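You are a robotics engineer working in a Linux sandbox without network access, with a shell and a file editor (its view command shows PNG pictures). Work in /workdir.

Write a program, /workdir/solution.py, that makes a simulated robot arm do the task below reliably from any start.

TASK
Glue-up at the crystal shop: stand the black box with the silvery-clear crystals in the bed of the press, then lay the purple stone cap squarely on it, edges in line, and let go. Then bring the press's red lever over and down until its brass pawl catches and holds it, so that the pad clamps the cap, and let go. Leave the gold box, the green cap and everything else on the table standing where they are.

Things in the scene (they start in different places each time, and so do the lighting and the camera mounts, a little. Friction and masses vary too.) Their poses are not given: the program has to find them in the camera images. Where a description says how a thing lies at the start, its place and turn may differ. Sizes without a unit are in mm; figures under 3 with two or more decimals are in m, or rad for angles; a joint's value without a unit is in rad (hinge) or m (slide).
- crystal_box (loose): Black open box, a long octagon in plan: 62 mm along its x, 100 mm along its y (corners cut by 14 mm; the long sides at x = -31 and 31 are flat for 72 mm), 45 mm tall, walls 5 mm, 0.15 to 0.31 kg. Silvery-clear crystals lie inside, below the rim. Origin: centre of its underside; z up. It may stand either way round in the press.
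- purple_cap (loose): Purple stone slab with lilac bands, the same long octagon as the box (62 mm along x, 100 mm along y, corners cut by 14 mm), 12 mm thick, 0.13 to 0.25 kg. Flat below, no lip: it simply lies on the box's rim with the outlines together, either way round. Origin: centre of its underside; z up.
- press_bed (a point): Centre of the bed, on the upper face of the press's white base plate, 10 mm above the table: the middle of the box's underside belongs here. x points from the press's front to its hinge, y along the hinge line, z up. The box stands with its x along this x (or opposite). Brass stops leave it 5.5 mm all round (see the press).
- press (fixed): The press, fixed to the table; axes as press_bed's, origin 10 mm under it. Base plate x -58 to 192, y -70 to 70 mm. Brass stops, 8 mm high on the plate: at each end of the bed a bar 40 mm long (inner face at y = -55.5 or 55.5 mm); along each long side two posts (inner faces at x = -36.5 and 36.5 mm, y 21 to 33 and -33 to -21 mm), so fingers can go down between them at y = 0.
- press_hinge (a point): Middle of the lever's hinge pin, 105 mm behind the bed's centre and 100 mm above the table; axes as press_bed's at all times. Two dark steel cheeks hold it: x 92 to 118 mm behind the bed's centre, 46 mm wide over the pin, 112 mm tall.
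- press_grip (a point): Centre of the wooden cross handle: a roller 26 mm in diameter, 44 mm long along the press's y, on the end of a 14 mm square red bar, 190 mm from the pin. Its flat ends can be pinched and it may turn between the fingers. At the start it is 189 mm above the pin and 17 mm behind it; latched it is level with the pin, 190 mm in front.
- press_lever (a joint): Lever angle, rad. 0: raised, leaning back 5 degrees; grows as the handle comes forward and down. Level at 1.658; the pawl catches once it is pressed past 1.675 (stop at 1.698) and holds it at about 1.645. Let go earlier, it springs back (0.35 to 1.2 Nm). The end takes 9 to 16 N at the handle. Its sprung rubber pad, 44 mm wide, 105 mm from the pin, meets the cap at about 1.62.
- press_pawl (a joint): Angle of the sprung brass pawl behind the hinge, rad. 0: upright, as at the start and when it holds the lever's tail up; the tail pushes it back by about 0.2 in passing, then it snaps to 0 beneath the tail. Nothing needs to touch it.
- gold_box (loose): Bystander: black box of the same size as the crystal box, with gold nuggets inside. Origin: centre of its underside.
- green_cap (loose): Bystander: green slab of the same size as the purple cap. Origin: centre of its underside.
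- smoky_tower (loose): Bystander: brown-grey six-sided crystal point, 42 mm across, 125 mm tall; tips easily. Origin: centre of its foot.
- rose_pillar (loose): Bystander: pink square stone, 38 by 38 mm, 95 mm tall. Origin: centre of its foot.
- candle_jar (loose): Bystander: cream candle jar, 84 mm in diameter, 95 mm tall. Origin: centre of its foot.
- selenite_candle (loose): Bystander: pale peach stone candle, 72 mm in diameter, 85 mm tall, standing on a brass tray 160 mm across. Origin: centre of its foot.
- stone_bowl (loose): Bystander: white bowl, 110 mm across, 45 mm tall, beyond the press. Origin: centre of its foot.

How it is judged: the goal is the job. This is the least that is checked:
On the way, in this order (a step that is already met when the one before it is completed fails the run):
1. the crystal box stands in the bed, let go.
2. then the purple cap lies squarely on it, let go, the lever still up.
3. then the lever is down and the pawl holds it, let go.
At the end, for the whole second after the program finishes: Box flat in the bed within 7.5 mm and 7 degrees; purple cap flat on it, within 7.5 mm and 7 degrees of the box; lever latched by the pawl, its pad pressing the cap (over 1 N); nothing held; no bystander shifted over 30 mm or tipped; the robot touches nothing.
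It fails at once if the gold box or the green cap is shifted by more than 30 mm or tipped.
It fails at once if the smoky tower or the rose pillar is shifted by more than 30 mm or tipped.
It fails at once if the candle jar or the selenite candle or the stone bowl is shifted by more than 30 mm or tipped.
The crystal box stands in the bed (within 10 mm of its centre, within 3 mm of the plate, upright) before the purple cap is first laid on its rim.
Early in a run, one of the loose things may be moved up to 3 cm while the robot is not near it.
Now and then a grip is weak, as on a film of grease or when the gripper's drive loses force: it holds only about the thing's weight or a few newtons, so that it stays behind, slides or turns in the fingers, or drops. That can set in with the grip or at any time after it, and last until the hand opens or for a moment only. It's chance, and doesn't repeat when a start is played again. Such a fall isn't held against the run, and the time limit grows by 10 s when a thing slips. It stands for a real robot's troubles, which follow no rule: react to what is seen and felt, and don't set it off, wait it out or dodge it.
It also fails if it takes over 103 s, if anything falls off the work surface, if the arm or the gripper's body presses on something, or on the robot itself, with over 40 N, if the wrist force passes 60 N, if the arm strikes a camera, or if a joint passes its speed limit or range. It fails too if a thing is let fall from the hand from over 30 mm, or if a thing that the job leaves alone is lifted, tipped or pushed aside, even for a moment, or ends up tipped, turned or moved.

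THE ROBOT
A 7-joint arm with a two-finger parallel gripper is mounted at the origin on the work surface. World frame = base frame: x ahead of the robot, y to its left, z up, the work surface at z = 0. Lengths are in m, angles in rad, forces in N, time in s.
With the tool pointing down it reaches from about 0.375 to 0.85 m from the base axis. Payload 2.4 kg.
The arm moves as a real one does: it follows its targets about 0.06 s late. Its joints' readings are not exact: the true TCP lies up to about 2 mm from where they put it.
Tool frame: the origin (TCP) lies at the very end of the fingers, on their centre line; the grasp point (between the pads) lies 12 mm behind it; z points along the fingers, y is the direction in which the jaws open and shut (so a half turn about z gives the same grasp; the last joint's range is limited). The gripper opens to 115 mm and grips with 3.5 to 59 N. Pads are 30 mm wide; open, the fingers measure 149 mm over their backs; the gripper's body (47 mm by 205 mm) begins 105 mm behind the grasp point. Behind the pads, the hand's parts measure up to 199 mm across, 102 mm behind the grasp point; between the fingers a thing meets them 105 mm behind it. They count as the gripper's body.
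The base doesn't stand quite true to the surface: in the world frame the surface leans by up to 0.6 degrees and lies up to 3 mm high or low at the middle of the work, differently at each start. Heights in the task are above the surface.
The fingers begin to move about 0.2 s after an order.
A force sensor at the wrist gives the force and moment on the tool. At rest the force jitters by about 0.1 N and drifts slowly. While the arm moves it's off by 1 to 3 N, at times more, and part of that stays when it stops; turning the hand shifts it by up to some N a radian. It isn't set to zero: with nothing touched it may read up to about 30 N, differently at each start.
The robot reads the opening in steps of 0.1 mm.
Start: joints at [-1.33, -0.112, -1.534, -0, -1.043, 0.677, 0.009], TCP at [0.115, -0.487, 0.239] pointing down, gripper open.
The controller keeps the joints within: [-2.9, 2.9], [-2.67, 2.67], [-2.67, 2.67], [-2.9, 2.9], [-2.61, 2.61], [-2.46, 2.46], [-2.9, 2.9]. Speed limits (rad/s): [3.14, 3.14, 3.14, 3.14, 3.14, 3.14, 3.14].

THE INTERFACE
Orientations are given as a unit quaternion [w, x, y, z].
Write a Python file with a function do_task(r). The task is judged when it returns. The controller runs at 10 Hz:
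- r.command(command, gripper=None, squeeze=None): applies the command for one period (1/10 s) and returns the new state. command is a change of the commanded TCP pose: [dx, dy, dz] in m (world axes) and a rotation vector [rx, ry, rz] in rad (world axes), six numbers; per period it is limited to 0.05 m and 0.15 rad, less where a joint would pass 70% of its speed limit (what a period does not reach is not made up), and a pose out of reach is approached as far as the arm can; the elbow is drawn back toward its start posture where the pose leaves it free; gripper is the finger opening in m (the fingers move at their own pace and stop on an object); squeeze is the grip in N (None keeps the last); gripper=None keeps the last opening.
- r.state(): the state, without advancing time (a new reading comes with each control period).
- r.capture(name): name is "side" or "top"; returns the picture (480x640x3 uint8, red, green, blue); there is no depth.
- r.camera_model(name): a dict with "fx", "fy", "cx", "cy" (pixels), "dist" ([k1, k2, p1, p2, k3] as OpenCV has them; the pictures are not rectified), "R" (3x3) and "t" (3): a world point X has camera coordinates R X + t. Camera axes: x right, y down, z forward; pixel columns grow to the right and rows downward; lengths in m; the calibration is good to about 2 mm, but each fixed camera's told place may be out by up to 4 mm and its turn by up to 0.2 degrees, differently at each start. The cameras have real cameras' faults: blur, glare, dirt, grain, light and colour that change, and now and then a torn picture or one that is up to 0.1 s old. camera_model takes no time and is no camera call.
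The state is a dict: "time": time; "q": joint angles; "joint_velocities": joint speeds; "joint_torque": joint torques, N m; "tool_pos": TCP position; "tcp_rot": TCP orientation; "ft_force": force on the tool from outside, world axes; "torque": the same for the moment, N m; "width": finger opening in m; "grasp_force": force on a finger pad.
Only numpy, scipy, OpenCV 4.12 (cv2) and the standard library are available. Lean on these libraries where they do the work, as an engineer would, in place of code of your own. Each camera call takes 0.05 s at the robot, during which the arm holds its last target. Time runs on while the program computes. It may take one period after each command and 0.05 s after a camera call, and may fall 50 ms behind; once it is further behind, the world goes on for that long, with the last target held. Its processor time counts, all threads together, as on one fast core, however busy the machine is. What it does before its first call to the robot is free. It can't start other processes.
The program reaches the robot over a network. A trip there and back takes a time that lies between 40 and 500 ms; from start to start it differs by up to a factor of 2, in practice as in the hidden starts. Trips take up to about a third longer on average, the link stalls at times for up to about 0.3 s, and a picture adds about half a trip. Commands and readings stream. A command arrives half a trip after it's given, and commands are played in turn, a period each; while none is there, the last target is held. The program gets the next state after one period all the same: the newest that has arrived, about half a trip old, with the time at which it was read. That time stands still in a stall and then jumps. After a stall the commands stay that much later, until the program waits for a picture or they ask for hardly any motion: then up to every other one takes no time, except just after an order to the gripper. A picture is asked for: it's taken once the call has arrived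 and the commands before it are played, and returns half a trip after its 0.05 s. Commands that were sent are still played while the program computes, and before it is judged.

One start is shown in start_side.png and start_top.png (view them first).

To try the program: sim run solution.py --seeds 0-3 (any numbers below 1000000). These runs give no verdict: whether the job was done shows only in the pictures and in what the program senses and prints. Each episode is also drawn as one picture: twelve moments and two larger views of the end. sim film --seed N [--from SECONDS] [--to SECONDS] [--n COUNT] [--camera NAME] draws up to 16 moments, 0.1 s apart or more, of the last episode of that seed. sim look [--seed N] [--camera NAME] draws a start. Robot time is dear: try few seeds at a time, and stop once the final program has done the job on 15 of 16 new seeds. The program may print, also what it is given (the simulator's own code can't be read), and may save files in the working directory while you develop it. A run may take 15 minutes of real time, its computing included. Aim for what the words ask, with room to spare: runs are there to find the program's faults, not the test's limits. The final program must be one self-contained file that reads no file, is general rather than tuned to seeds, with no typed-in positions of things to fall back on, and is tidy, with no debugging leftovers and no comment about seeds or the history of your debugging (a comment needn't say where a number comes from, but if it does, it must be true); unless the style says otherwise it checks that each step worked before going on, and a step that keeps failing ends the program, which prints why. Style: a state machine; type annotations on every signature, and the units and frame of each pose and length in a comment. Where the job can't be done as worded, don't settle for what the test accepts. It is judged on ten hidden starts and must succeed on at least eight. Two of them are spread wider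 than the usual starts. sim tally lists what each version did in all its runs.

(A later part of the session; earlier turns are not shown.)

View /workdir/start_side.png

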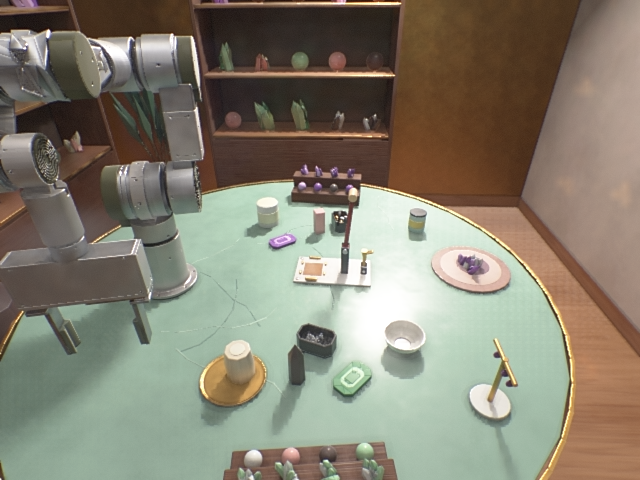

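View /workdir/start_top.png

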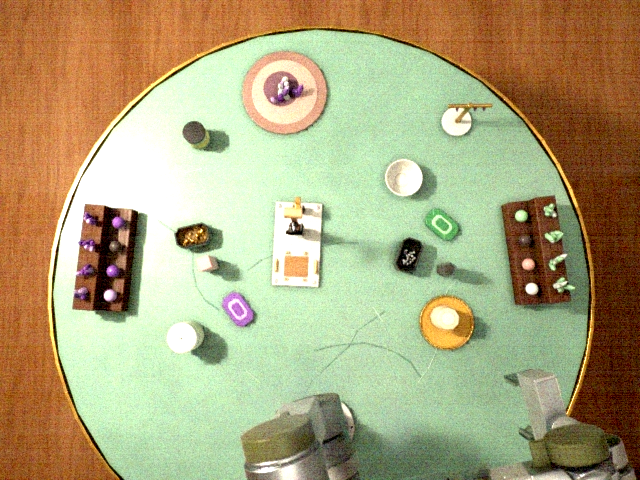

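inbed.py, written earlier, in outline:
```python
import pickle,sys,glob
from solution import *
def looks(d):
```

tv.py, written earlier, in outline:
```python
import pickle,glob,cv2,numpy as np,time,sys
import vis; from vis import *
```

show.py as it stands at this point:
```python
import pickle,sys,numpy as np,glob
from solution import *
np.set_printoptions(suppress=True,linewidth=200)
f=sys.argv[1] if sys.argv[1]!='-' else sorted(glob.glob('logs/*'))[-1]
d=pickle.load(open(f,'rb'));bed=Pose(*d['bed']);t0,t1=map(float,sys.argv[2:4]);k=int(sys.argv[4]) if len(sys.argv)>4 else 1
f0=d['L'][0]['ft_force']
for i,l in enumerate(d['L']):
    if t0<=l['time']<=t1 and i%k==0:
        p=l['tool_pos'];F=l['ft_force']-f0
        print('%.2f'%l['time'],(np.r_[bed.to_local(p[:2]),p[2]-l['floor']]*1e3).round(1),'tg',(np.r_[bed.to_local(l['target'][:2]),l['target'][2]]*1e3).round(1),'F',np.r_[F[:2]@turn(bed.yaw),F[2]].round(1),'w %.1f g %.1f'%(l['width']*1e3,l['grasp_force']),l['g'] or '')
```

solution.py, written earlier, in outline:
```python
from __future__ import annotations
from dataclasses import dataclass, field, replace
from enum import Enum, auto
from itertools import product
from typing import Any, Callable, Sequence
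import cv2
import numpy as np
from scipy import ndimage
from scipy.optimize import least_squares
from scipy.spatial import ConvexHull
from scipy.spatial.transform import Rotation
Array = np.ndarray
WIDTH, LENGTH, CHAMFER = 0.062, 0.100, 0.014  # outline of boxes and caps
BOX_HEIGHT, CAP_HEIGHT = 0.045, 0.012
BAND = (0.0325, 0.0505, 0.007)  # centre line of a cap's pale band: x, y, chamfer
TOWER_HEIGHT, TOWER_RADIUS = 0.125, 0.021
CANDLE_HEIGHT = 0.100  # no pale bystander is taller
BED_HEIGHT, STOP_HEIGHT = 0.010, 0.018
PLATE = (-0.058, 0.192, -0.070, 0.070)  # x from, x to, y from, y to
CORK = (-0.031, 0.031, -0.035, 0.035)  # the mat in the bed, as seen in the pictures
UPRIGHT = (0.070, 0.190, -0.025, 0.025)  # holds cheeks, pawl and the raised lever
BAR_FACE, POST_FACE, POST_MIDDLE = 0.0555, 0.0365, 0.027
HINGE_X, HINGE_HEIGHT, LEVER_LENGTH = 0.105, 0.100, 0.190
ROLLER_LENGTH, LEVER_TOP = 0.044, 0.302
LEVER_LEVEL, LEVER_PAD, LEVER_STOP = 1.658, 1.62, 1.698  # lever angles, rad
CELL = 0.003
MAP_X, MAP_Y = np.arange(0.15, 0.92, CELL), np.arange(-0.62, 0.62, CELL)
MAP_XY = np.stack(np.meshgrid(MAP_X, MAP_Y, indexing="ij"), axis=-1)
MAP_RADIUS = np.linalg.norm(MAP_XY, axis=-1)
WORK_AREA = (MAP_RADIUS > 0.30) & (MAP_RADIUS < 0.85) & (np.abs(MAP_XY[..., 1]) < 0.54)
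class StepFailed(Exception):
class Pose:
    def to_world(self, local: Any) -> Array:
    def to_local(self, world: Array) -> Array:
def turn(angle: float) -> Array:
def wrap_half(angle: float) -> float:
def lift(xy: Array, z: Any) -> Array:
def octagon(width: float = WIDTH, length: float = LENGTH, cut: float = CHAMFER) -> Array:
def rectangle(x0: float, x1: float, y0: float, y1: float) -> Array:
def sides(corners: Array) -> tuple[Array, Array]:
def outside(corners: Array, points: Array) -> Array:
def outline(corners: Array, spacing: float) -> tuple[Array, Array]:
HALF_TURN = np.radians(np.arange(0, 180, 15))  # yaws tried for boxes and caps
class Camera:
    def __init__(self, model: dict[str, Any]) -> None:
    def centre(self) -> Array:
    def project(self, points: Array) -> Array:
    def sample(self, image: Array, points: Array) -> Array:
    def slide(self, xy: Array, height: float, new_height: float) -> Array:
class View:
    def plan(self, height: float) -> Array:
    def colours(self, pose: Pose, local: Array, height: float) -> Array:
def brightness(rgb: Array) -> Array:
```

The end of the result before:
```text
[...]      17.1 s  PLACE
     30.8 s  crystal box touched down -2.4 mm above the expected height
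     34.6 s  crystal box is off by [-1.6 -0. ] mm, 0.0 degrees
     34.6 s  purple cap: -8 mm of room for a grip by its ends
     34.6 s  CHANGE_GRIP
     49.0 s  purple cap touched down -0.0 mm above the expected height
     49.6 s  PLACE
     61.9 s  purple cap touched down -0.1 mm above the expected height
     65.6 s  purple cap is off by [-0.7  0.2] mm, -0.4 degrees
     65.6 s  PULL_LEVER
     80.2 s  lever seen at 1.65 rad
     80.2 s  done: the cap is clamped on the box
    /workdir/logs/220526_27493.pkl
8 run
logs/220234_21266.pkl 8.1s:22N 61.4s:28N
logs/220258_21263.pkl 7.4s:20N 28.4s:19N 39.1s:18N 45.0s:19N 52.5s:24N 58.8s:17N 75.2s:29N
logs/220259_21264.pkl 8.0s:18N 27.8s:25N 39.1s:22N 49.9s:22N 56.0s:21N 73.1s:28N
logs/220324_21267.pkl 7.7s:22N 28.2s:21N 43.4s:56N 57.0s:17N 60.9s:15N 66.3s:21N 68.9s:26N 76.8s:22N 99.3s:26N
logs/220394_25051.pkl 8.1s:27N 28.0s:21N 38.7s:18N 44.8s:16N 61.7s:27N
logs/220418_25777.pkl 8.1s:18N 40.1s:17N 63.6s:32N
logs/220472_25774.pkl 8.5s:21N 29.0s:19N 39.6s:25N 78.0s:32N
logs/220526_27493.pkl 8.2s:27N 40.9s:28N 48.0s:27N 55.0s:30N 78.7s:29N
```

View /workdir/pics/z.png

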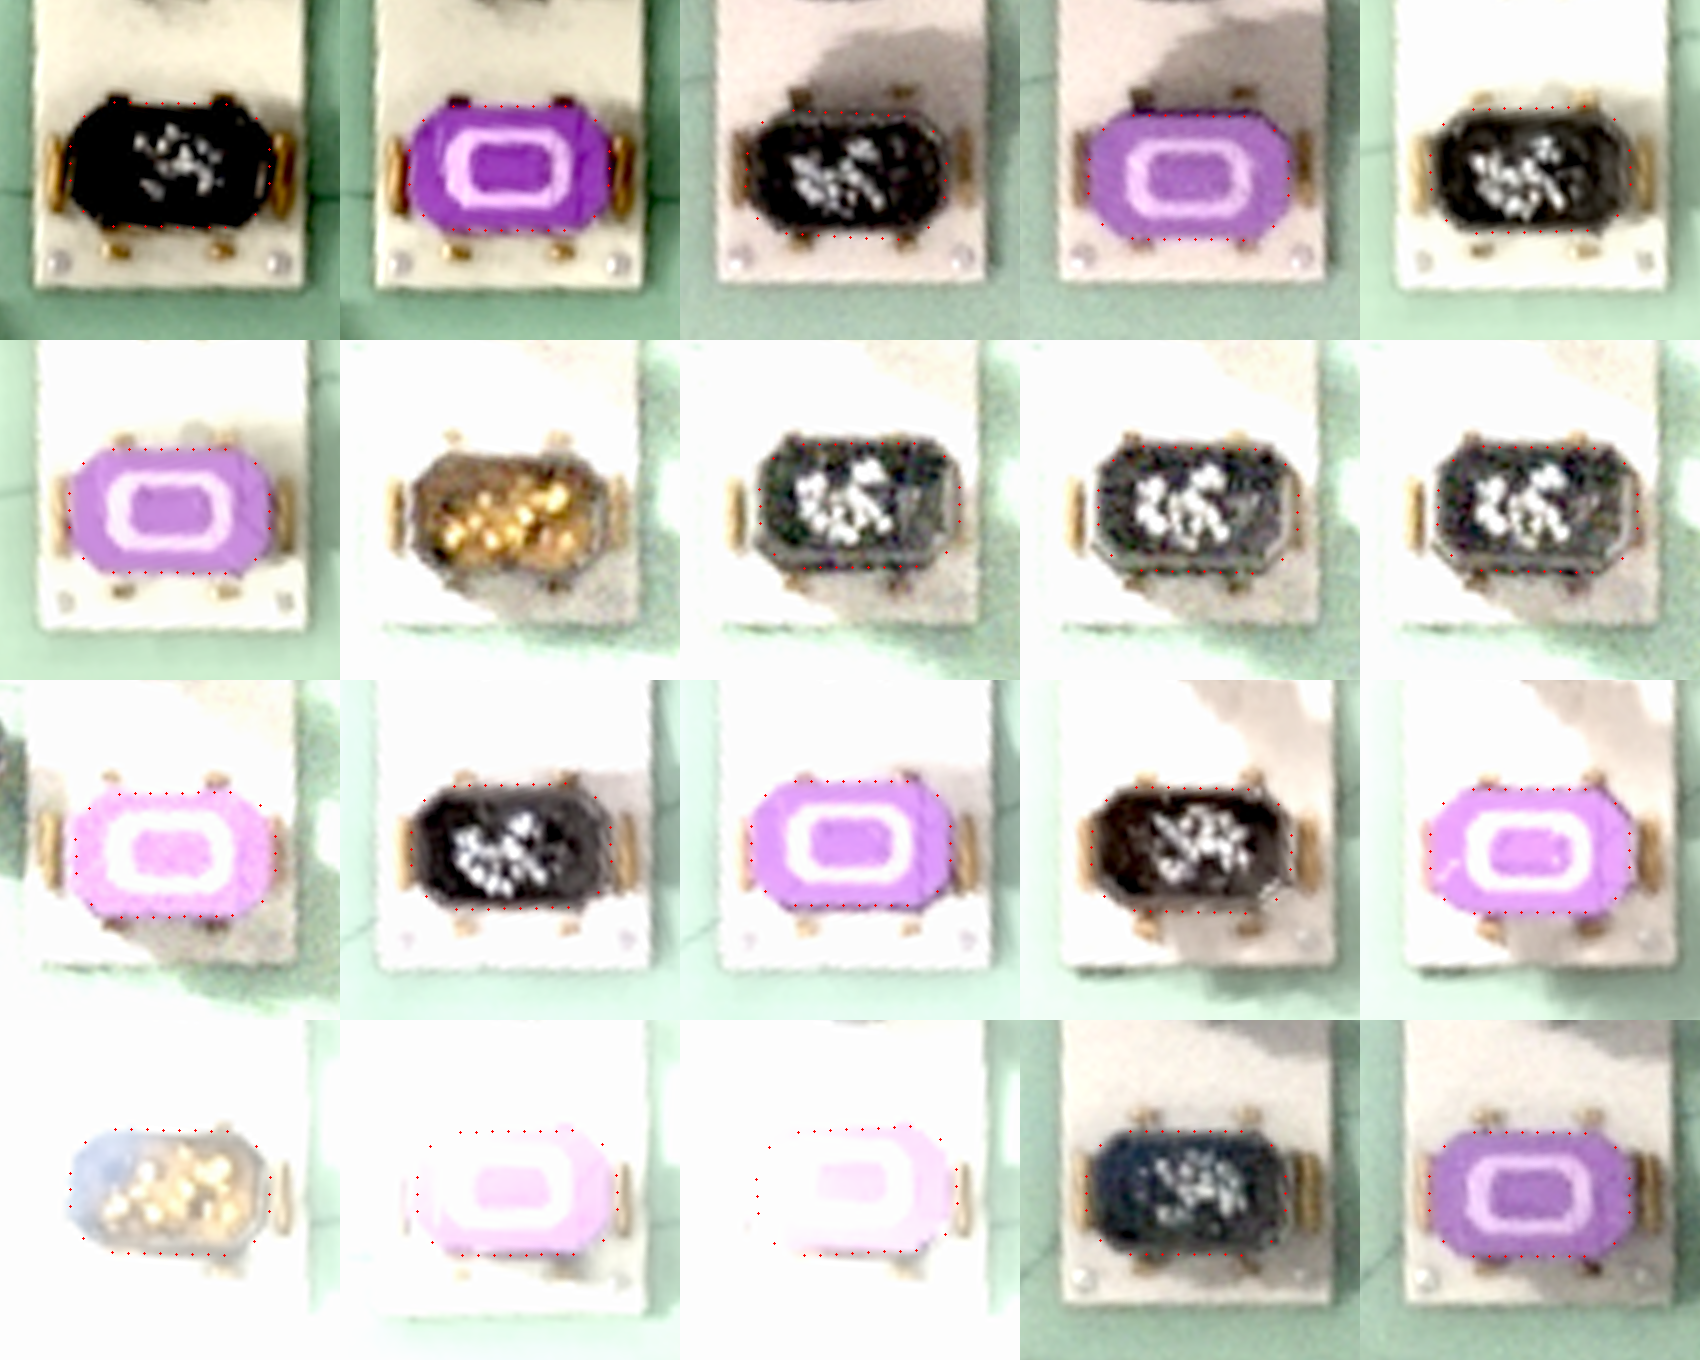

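```bash
cd /workdir; cat > t3.py <<'E'
from inbed import *
from tv import sets
import solution as S
def allsets():
    out=[]
    for f in sorted(glob.glob('old/*')+glob.glob('logs/*')):
        d=pickle.load(open(f,'rb'));L=looks(d)
        if len(L)>1: out.append((f[-16:-4],L[1][1],L[1][2],Pose(*d['bed'],BED_HEIGHT)))
    for n,m,im,sm,sim_ in sets()[8:18]:
        top=View(Camera(m),im); side=View(Camera(sm),sim_);bed=find_bed(top); side.camera.shift[:2]=bed_offset(side,bed);out.append((n,top,side,bed))
    return out
if __name__=='__main__':
  inside = outline(octagon(0.036, 0.07, 0.008), 0.003)[0];inside = np.vstack([inside * share for share in (0.2, 0.4, 0.6, 0.8, 1.0)])
  tiles=[]
  for n,top,side,bed in allsets():
    b,o=find_boxes(top,side,bed);line=n
    for p in ([b] if b else [])+o:
        line+=' | %s'%p.xy.round(2)
        for v,h in((top,.022),(side,.036)):
            c=v.colours(p,inside,h);r=v.colours(p,outline(octagon(.057,.095,.013),.003)[0],.045)
            rb=c[:,0]-c[:,2];line+='  w %.2f rel %.2f'%(np.percentile(warmth(c),75),np.percentile(warmth(c),75)-np.median(warmth(r)))
            tiles.append(tile(v,p,h,[],.06,100))
    while len(tiles)%4: tiles.append(tiles[0]*0)
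    print(line)
  while len(tiles)%16: tiles.append(tiles[0]*0)
  cv2.imwrite('pics/z.png',np.vstack([np.hstack(tiles[i:i+16]) for i in range(0,len(tiles),16)]))
  ims=[]
  for f in('logs/220324_21267.pkl','logs/220472_25774.pkl'):
    L=looks(pickle.load(open(f,'rb')));ims.append(np.hstack([cv2.resize(L[1][i].image[120:410,130:540,::-1],None,fx=2,fy=2) for i in(1,2)]))
  cv2.imwrite('pics/z2.png',np.vstack(ims))
E
python t3.py; python show.py logs/220324_21267.pkl 65.5 69.5 2;  python show.py logs/220324_21267.pkl 41.5 44.5 1
```

View /workdir/pics/z.png

View /workdir/pics/z2.png

```text
220234_21266 | [ 0.43 -0.24]  w 0.01 rel 0.01  w 0.03 rel -0.03 | [0.42 0.19]  w 0.53 rel 0.52  w 0.25 rel 0.22
220258_21263 | [0.51 0.46]  w 0.06 rel 0.04  w 0.06 rel 0.02 | [ 0.38 -0.24]  w 0.68 rel 0.50  w 0.26 rel 0.15
220259_21264 | [0.36 0.35]  w 0.10 rel 0.06  w 0.02 rel 0.01 | [ 0.42 -0.21]  w 0.64 rel 0.55  w 0.19 rel 0.17
220324_21267 | [0.58 0.39]  w 0.27 rel 0.24  w 0.18 rel 0.17 | [ 0.49 -0.28]  w 0.08 rel 0.05  w 0.01 rel -0.01
220394_25051 | [ 0.48 -0.14]  w 0.04 rel 0.03  w -0.00 rel -0.02 | [0.43 0.23]  w 0.52 rel 0.41  w 0.07 rel 0.09
220418_25777 | [ 0.65 -0.23]  w 0.10 rel 0.06  w 0.01 rel 0.01 | [0.36 0.24]  w 0.71 rel 0.61  w 0.25 rel 0.21
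220472_25774 | [ 0.43 -0.22]  w 0.19 rel 0.19  w 0.19 rel 0.14
220526_27493 | [0.58 0.26]  w -0.02 rel 0.02  w 0.06 rel 0.02 | [ 0.57 -0.34]  w 0.59 rel 0.51  w 0.25 rel 0.20
219645_12684 | [0.57 0.28]  w -0.03 rel 0.04  w 0.04 rel 0.02 | [0.38 0.22]  w 0.63 rel 0.61  w 0.25 rel 0.17
219877_14408 | [0.55 0.29]  w 0.09 rel 0.01  w 0.33 rel 0.31 | [ 0.39 -0.22]  w 0.75 rel 0.48  w 0.31 rel 0.25
219877_14410 | [ 0.63 -0.33]  w -0.09 rel 0.04  w 0.04 rel 0.01 | [0.55 0.35]  w 0.25 rel 0.33  w 0.25 rel 0.19
219889_14407 | [0.56 0.33]  w 0.11 rel 0.05  w 0.29 rel 0.13 | [0.37 0.23]  w 0.68 rel 0.48  w 0.37 rel 0.19
219904_14406 | [ 0.4  -0.29]  w 0.01 rel 0.02  w 0.11 rel -0.03 | [0.4  0.25]  w 0.57 rel 0.46  w 0.32 rel 0.20
p08 | [0.54 0.44]  w 0.02 rel 0.01  w 0.03 rel 0.01 | [ 0.61 -0.33]  w 0.70 rel 0.60  w 0.21 rel 0.16
p09 | [ 0.56 -0.35]  w 0.06 rel 0.05  w 0.02 rel -0.00 | [0.58 0.34]  w 0.66 rel 0.48  w 0.26 rel 0.25
p10 | [ 0.48 -0.39]  w 0.10 rel 0.10  w 0.03 rel -0.01 | [0.38 0.2 ]  w 0.51 rel 0.51  w 0.17 rel 0.14
p11 | [0.43 0.27]  w -0.01 rel 0.02  w 0.03 rel 0.00 | [ 0.62 -0.34]  w 0.52 rel 0.48  w 0.25 rel 0.17
p12 | [0.45 0.1 ]  w -0.01 rel 0.03  w 0.05 rel 0.00 | [ 0.6  -0.33]  w 0.08 rel 0.12  w 0.30 rel 0.22
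p13 | [ 0.63 -0.34]  w 0.01 rel 0.01  w 0.00 rel -0.02 | [ 0.38 -0.22]  w 0.16 rel 0.16  w 0.18 rel 0.16
p14 | [ 0.5 -0.2]  w -0.03 rel 0.05  w 0.01 rel -0.00 | [0.61 0.37]  w 0.66 rel 0.54  w 0.16 rel 0.10
p15 | [0.47 0.28]  w 0.05 rel 0.03  w 0.04 rel 0.00 | [ 0.57 -0.33]  w 0.58 rel 0.47  w 0.24 rel 0.16
p16 | [0.29 0.34]  w 0.05 rel 0.01  w 0.03 rel 0.01 | [ 0.38 -0.22]  w 0.43 rel 0.32  w 0.21 rel 0.16
p17 | [ 0.5  -0.17]  w 0.01 rel 0.03  w 0.04 rel -0.02 | [ 0.6  -0.39]  w 0.66 rel 0.60  w 0.23 rel 0.16
65.62 [-149.  -155.8    7. ] tg [-148.6 -155.8    7.2] F [-0.1 -0.1 -0. ] w 115.0 g 0.0 
65.83 [-149.1 -155.7    3.4] tg [-148.6 -155.8    3.8] F [-0.4 -0.3 -0.6] w 115.0 g 0.0 
66.03 [-148.9 -156.1    1.7] tg [-148.6 -155.8    0.4] F [-0.6  1.7 11.4] w 115.0 g 5.3 
66.23 [-148.9 -156.1    1.7] tg [-148.6 -155.8    5.7] F [ 0.1  2.5 20.5] w 115.0 g 10.2 
66.43 [-149.2 -155.6    2.1] tg [-148.6 -155.8   12.7] F [-0.  -0.7 -0.7] w 115.0 g 0.0 
66.62 [-149.5 -155.3    9. ] tg [-148.6 -155.8   14.7] F [ 0.5 -0.3  0.2] w 115.0 g 0.0 
66.83 [-149.2 -155.6   11.4] tg [-148.6 -155.8    5.5] F [ 0.2 -0.7 -0.4] w 115.0 g 0.0 
67.03 [-147.7 -157.3    5.2] tg [-148.6 -155.8    2.7] F [-0.3 -0.1 -0.4] w 115.0 g 0.0 
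67.22 [-148.5 -156.4    2.3] tg [-148.6 -155.8    2.7] F [-0.  -0.2  0.3] w 115.0 g 0.0 
67.42 [-148.8 -156.1    1.9] tg [-148.6 -155.8    2.7] F [ 0.8 -0.   4.7] w 115.0 g 2.6 0.085
67.62 [-148.8 -156.1    1.8] tg [-148.6 -155.8    2.7] F [0.2 0.2 5. ] w 115.0 g 2.5 
67.83 [-151.9 -155.3    1.4] tg [-148.8 -156.1    1.8] F [-6.   1.   8.4] w 104.6 g 3.9 0.115
68.03 [-151.8 -155.1    1.3] tg [-148.8 -156.1    1.8] F [-8.3  3.3 22.2] w 99.8 g 30.6 
68.23 [-146.9 -156.4    1.9] tg [-148.8 -156.1    1.8] F [ 8.1  4.4 19.5] w 110.3 g 9.8 
68.43 [-144.6 -156.9    2.2] tg [-148.8 -156.1    1.8] F [ 9.8  4.6 21.1] w 114.9 g 10.6 
68.63 [-144.6 -156.9    2.3] tg [-148.8 -156.1    4.3] F [ 9.7  4.6 20.9] w 114.9 g 10.6 
68.83 [-144.6 -156.9    2.3] tg [-148.8 -156.1    6.8] F [ 9.5  4.6 19.1] w 114.9 g 9.6 
69.03 [-147.2 -157.     2.2] tg [-148.8 -156.1   20.3] F [ 2.3 -0.2  4.5] w 114.9 g 2.1 
69.23 [-152.3 -150.8   30.7] tg [-148.8 -156.1   83.4] F [-1.  -0.8 -1.1] w 115.0 g 0.0 
69.43 [-148.1 -155.7  105.9] tg [-148.8 -156.1  146.5] F [-0.5 -0.6 -0.8] w 115.0 g 0.0 
41.52 [-12.  -89.1  93.7] tg [-10.4 -63.2  91. ] F [ 0.5  0.5 -1.4] w 100.6 g 27.8 
41.62 [-10.3 -68.4  93.8] tg [ -6.3 -35.9  91. ] F [-0.1  0.1 -2.7] w 100.6 g 27.8 
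41.72 [ -6.5 -41.7  94.1] tg [-1.5 -8.7 91. ] F [-0.8 -0.3 -2.9] w 100.6 g 27.8 
41.83 [ -1.2 -11.8  94.4] tg [ 0.  0. 91.] F [ 1.3 -0.3 -2. ] w 100.6 g 27.9 
41.92 [ 0.9 -0.4 94.6] tg [ 0.  0. 89.] F [-1.1 -1.3 -1.5] w 100.6 g 27.9 
42.02 [ 0.7  0.8 92.3] tg [ 0.   0.  77.4] F [-0.6  0.4 -1.3] w 100.6 g 27.9 
42.12 [ 2.5 -0.1 84.9] tg [ 0.   0.  63.6] F [ 1.   1.8 -0.4] w 100.6 g 27.9 
42.22 [ 0.7 -0.3 71.1] tg [ 0.  0. 52.] F [-5.9  3.5 47.7] w 100.1 g 28.0 
42.32 [ 4.3 -0.9 65.2] tg [ 0.  0. 50.] F [-5.8  6.5 55.4] w 99.8 g 28.0 
42.42 [ 5.1 -0.9 60.4] tg [ 0.  0. 50.] F [-5.2  6.7 53.2] w 99.8 g 28.0 
42.52 [ 5.1 -0.9 60.4] tg [ 0.  0. 50.] F [-5.5  6.3 53.1] w 99.8 g 28.0 
42.62 [ 5.1 -0.9 60.4] tg [ 0.  0. 50.] F [-5.8  6.5 53.2] w 99.8 g 28.0 
42.72 [ 5.1 -0.9 60.4] tg [ 0.  0. 50.] F [-5.8  6.4 53.3] w 99.8 g 28.0 
42.82 [ 5.1 -0.9 60.4] tg [ 0.  0. 50.] F [-6.   6.6 53.4] w 99.8 g 28.0 
42.92 [ 5.1 -0.9 60.4] tg [ 1.2 -0.2 52.4] F [-6.1  6.7 53.4] w 99.8 g 28.0 
43.02 [ 5.1 -0.9 60.4] tg [ 3.9 -0.7 57.9] F [-6.   6.7 53.5] w 99.8 g 28.0 
43.12 [ 5.2 -0.9 60.4] tg [ 5.1 -0.9 60.4] F [-4.3  6.3 34.9] w 99.8 g 28.0 
43.23 [ 5.2 -1.  60.5] tg [ 5.1 -0.9 60.4] F [-3.1  5.2 25.1] w 99.8 g 28.0 0.115
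43.32 [ 5.2 -1.  60.5] tg [ 5.1 -0.9 60.4] F [-2.9  5.2 24.8] w 99.8 g 28.0 
43.42 [ 5.2 -1.  60.5] tg [ 5.1 -0.9 60.4] F [-2.9  5.2 24.8] w 99.8 g 28.0 
43.52 [ 5.7 -2.  58.8] tg [ 5.1 -0.9 60.4] F [ 3.1 -2.7 -0.8] w 101.9 g 0.0 
43.62 [ 2.7 -0.4 57.5] tg [ 5.1 -0.9 60.4] F [-1.9  2.5 -0.4] w 111.2 g 0.0 
43.72 [ 3.9 -1.2 58.5] tg [ 5.1 -0.9 60.4] F [-2.1  0.5  0.6] w 114.6 g 0.0 
43.82 [ 3.6 -0.4 58.1] tg [ 5.1 -0.9 60.4] F [-0.7  0.5  0.2] w 114.9 g 0.0 
43.92 [ 3.  -0.4 58. ] tg [ 5.1 -0.9 61.6] F [-1.3  0.9 -0.9] w 115.0 g 0.0 
44.02 [ 3.5 -0.5 58.9] tg [ 5.1 -0.9 62.9] F [0.2 0.2 0.1] w 115.0 g 0.0 
44.12 [ 4.3 -0.9 61.1] tg [ 5.1 -0.9 64.1] F [-0.5  0.3  0. ] w 115.0 g 0.0 
44.23 [ 4.8 -1.2 63.1] tg [ 5.1 -0.9 65.4] F [-0.4 -0.   0.2] w 115.0 g 0.0 
44.32 [ 4.8 -1.  64.6] tg [ 5.1 -0.9 66.9] F [-0.   0.3 -0.4] w 115.0 g 0.0 
44.42 [ 4.6 -0.9 66.3] tg [ 5.1 -0.9 78.5] F [ 0.4 -0.3 -0.2] w 115.0 g 0.0 
[ WARN:0@30.691] global loadsave.cpp:1063 imwrite_ Unsupported depth image for selected encoder is fallbacked to CV_8U.
```

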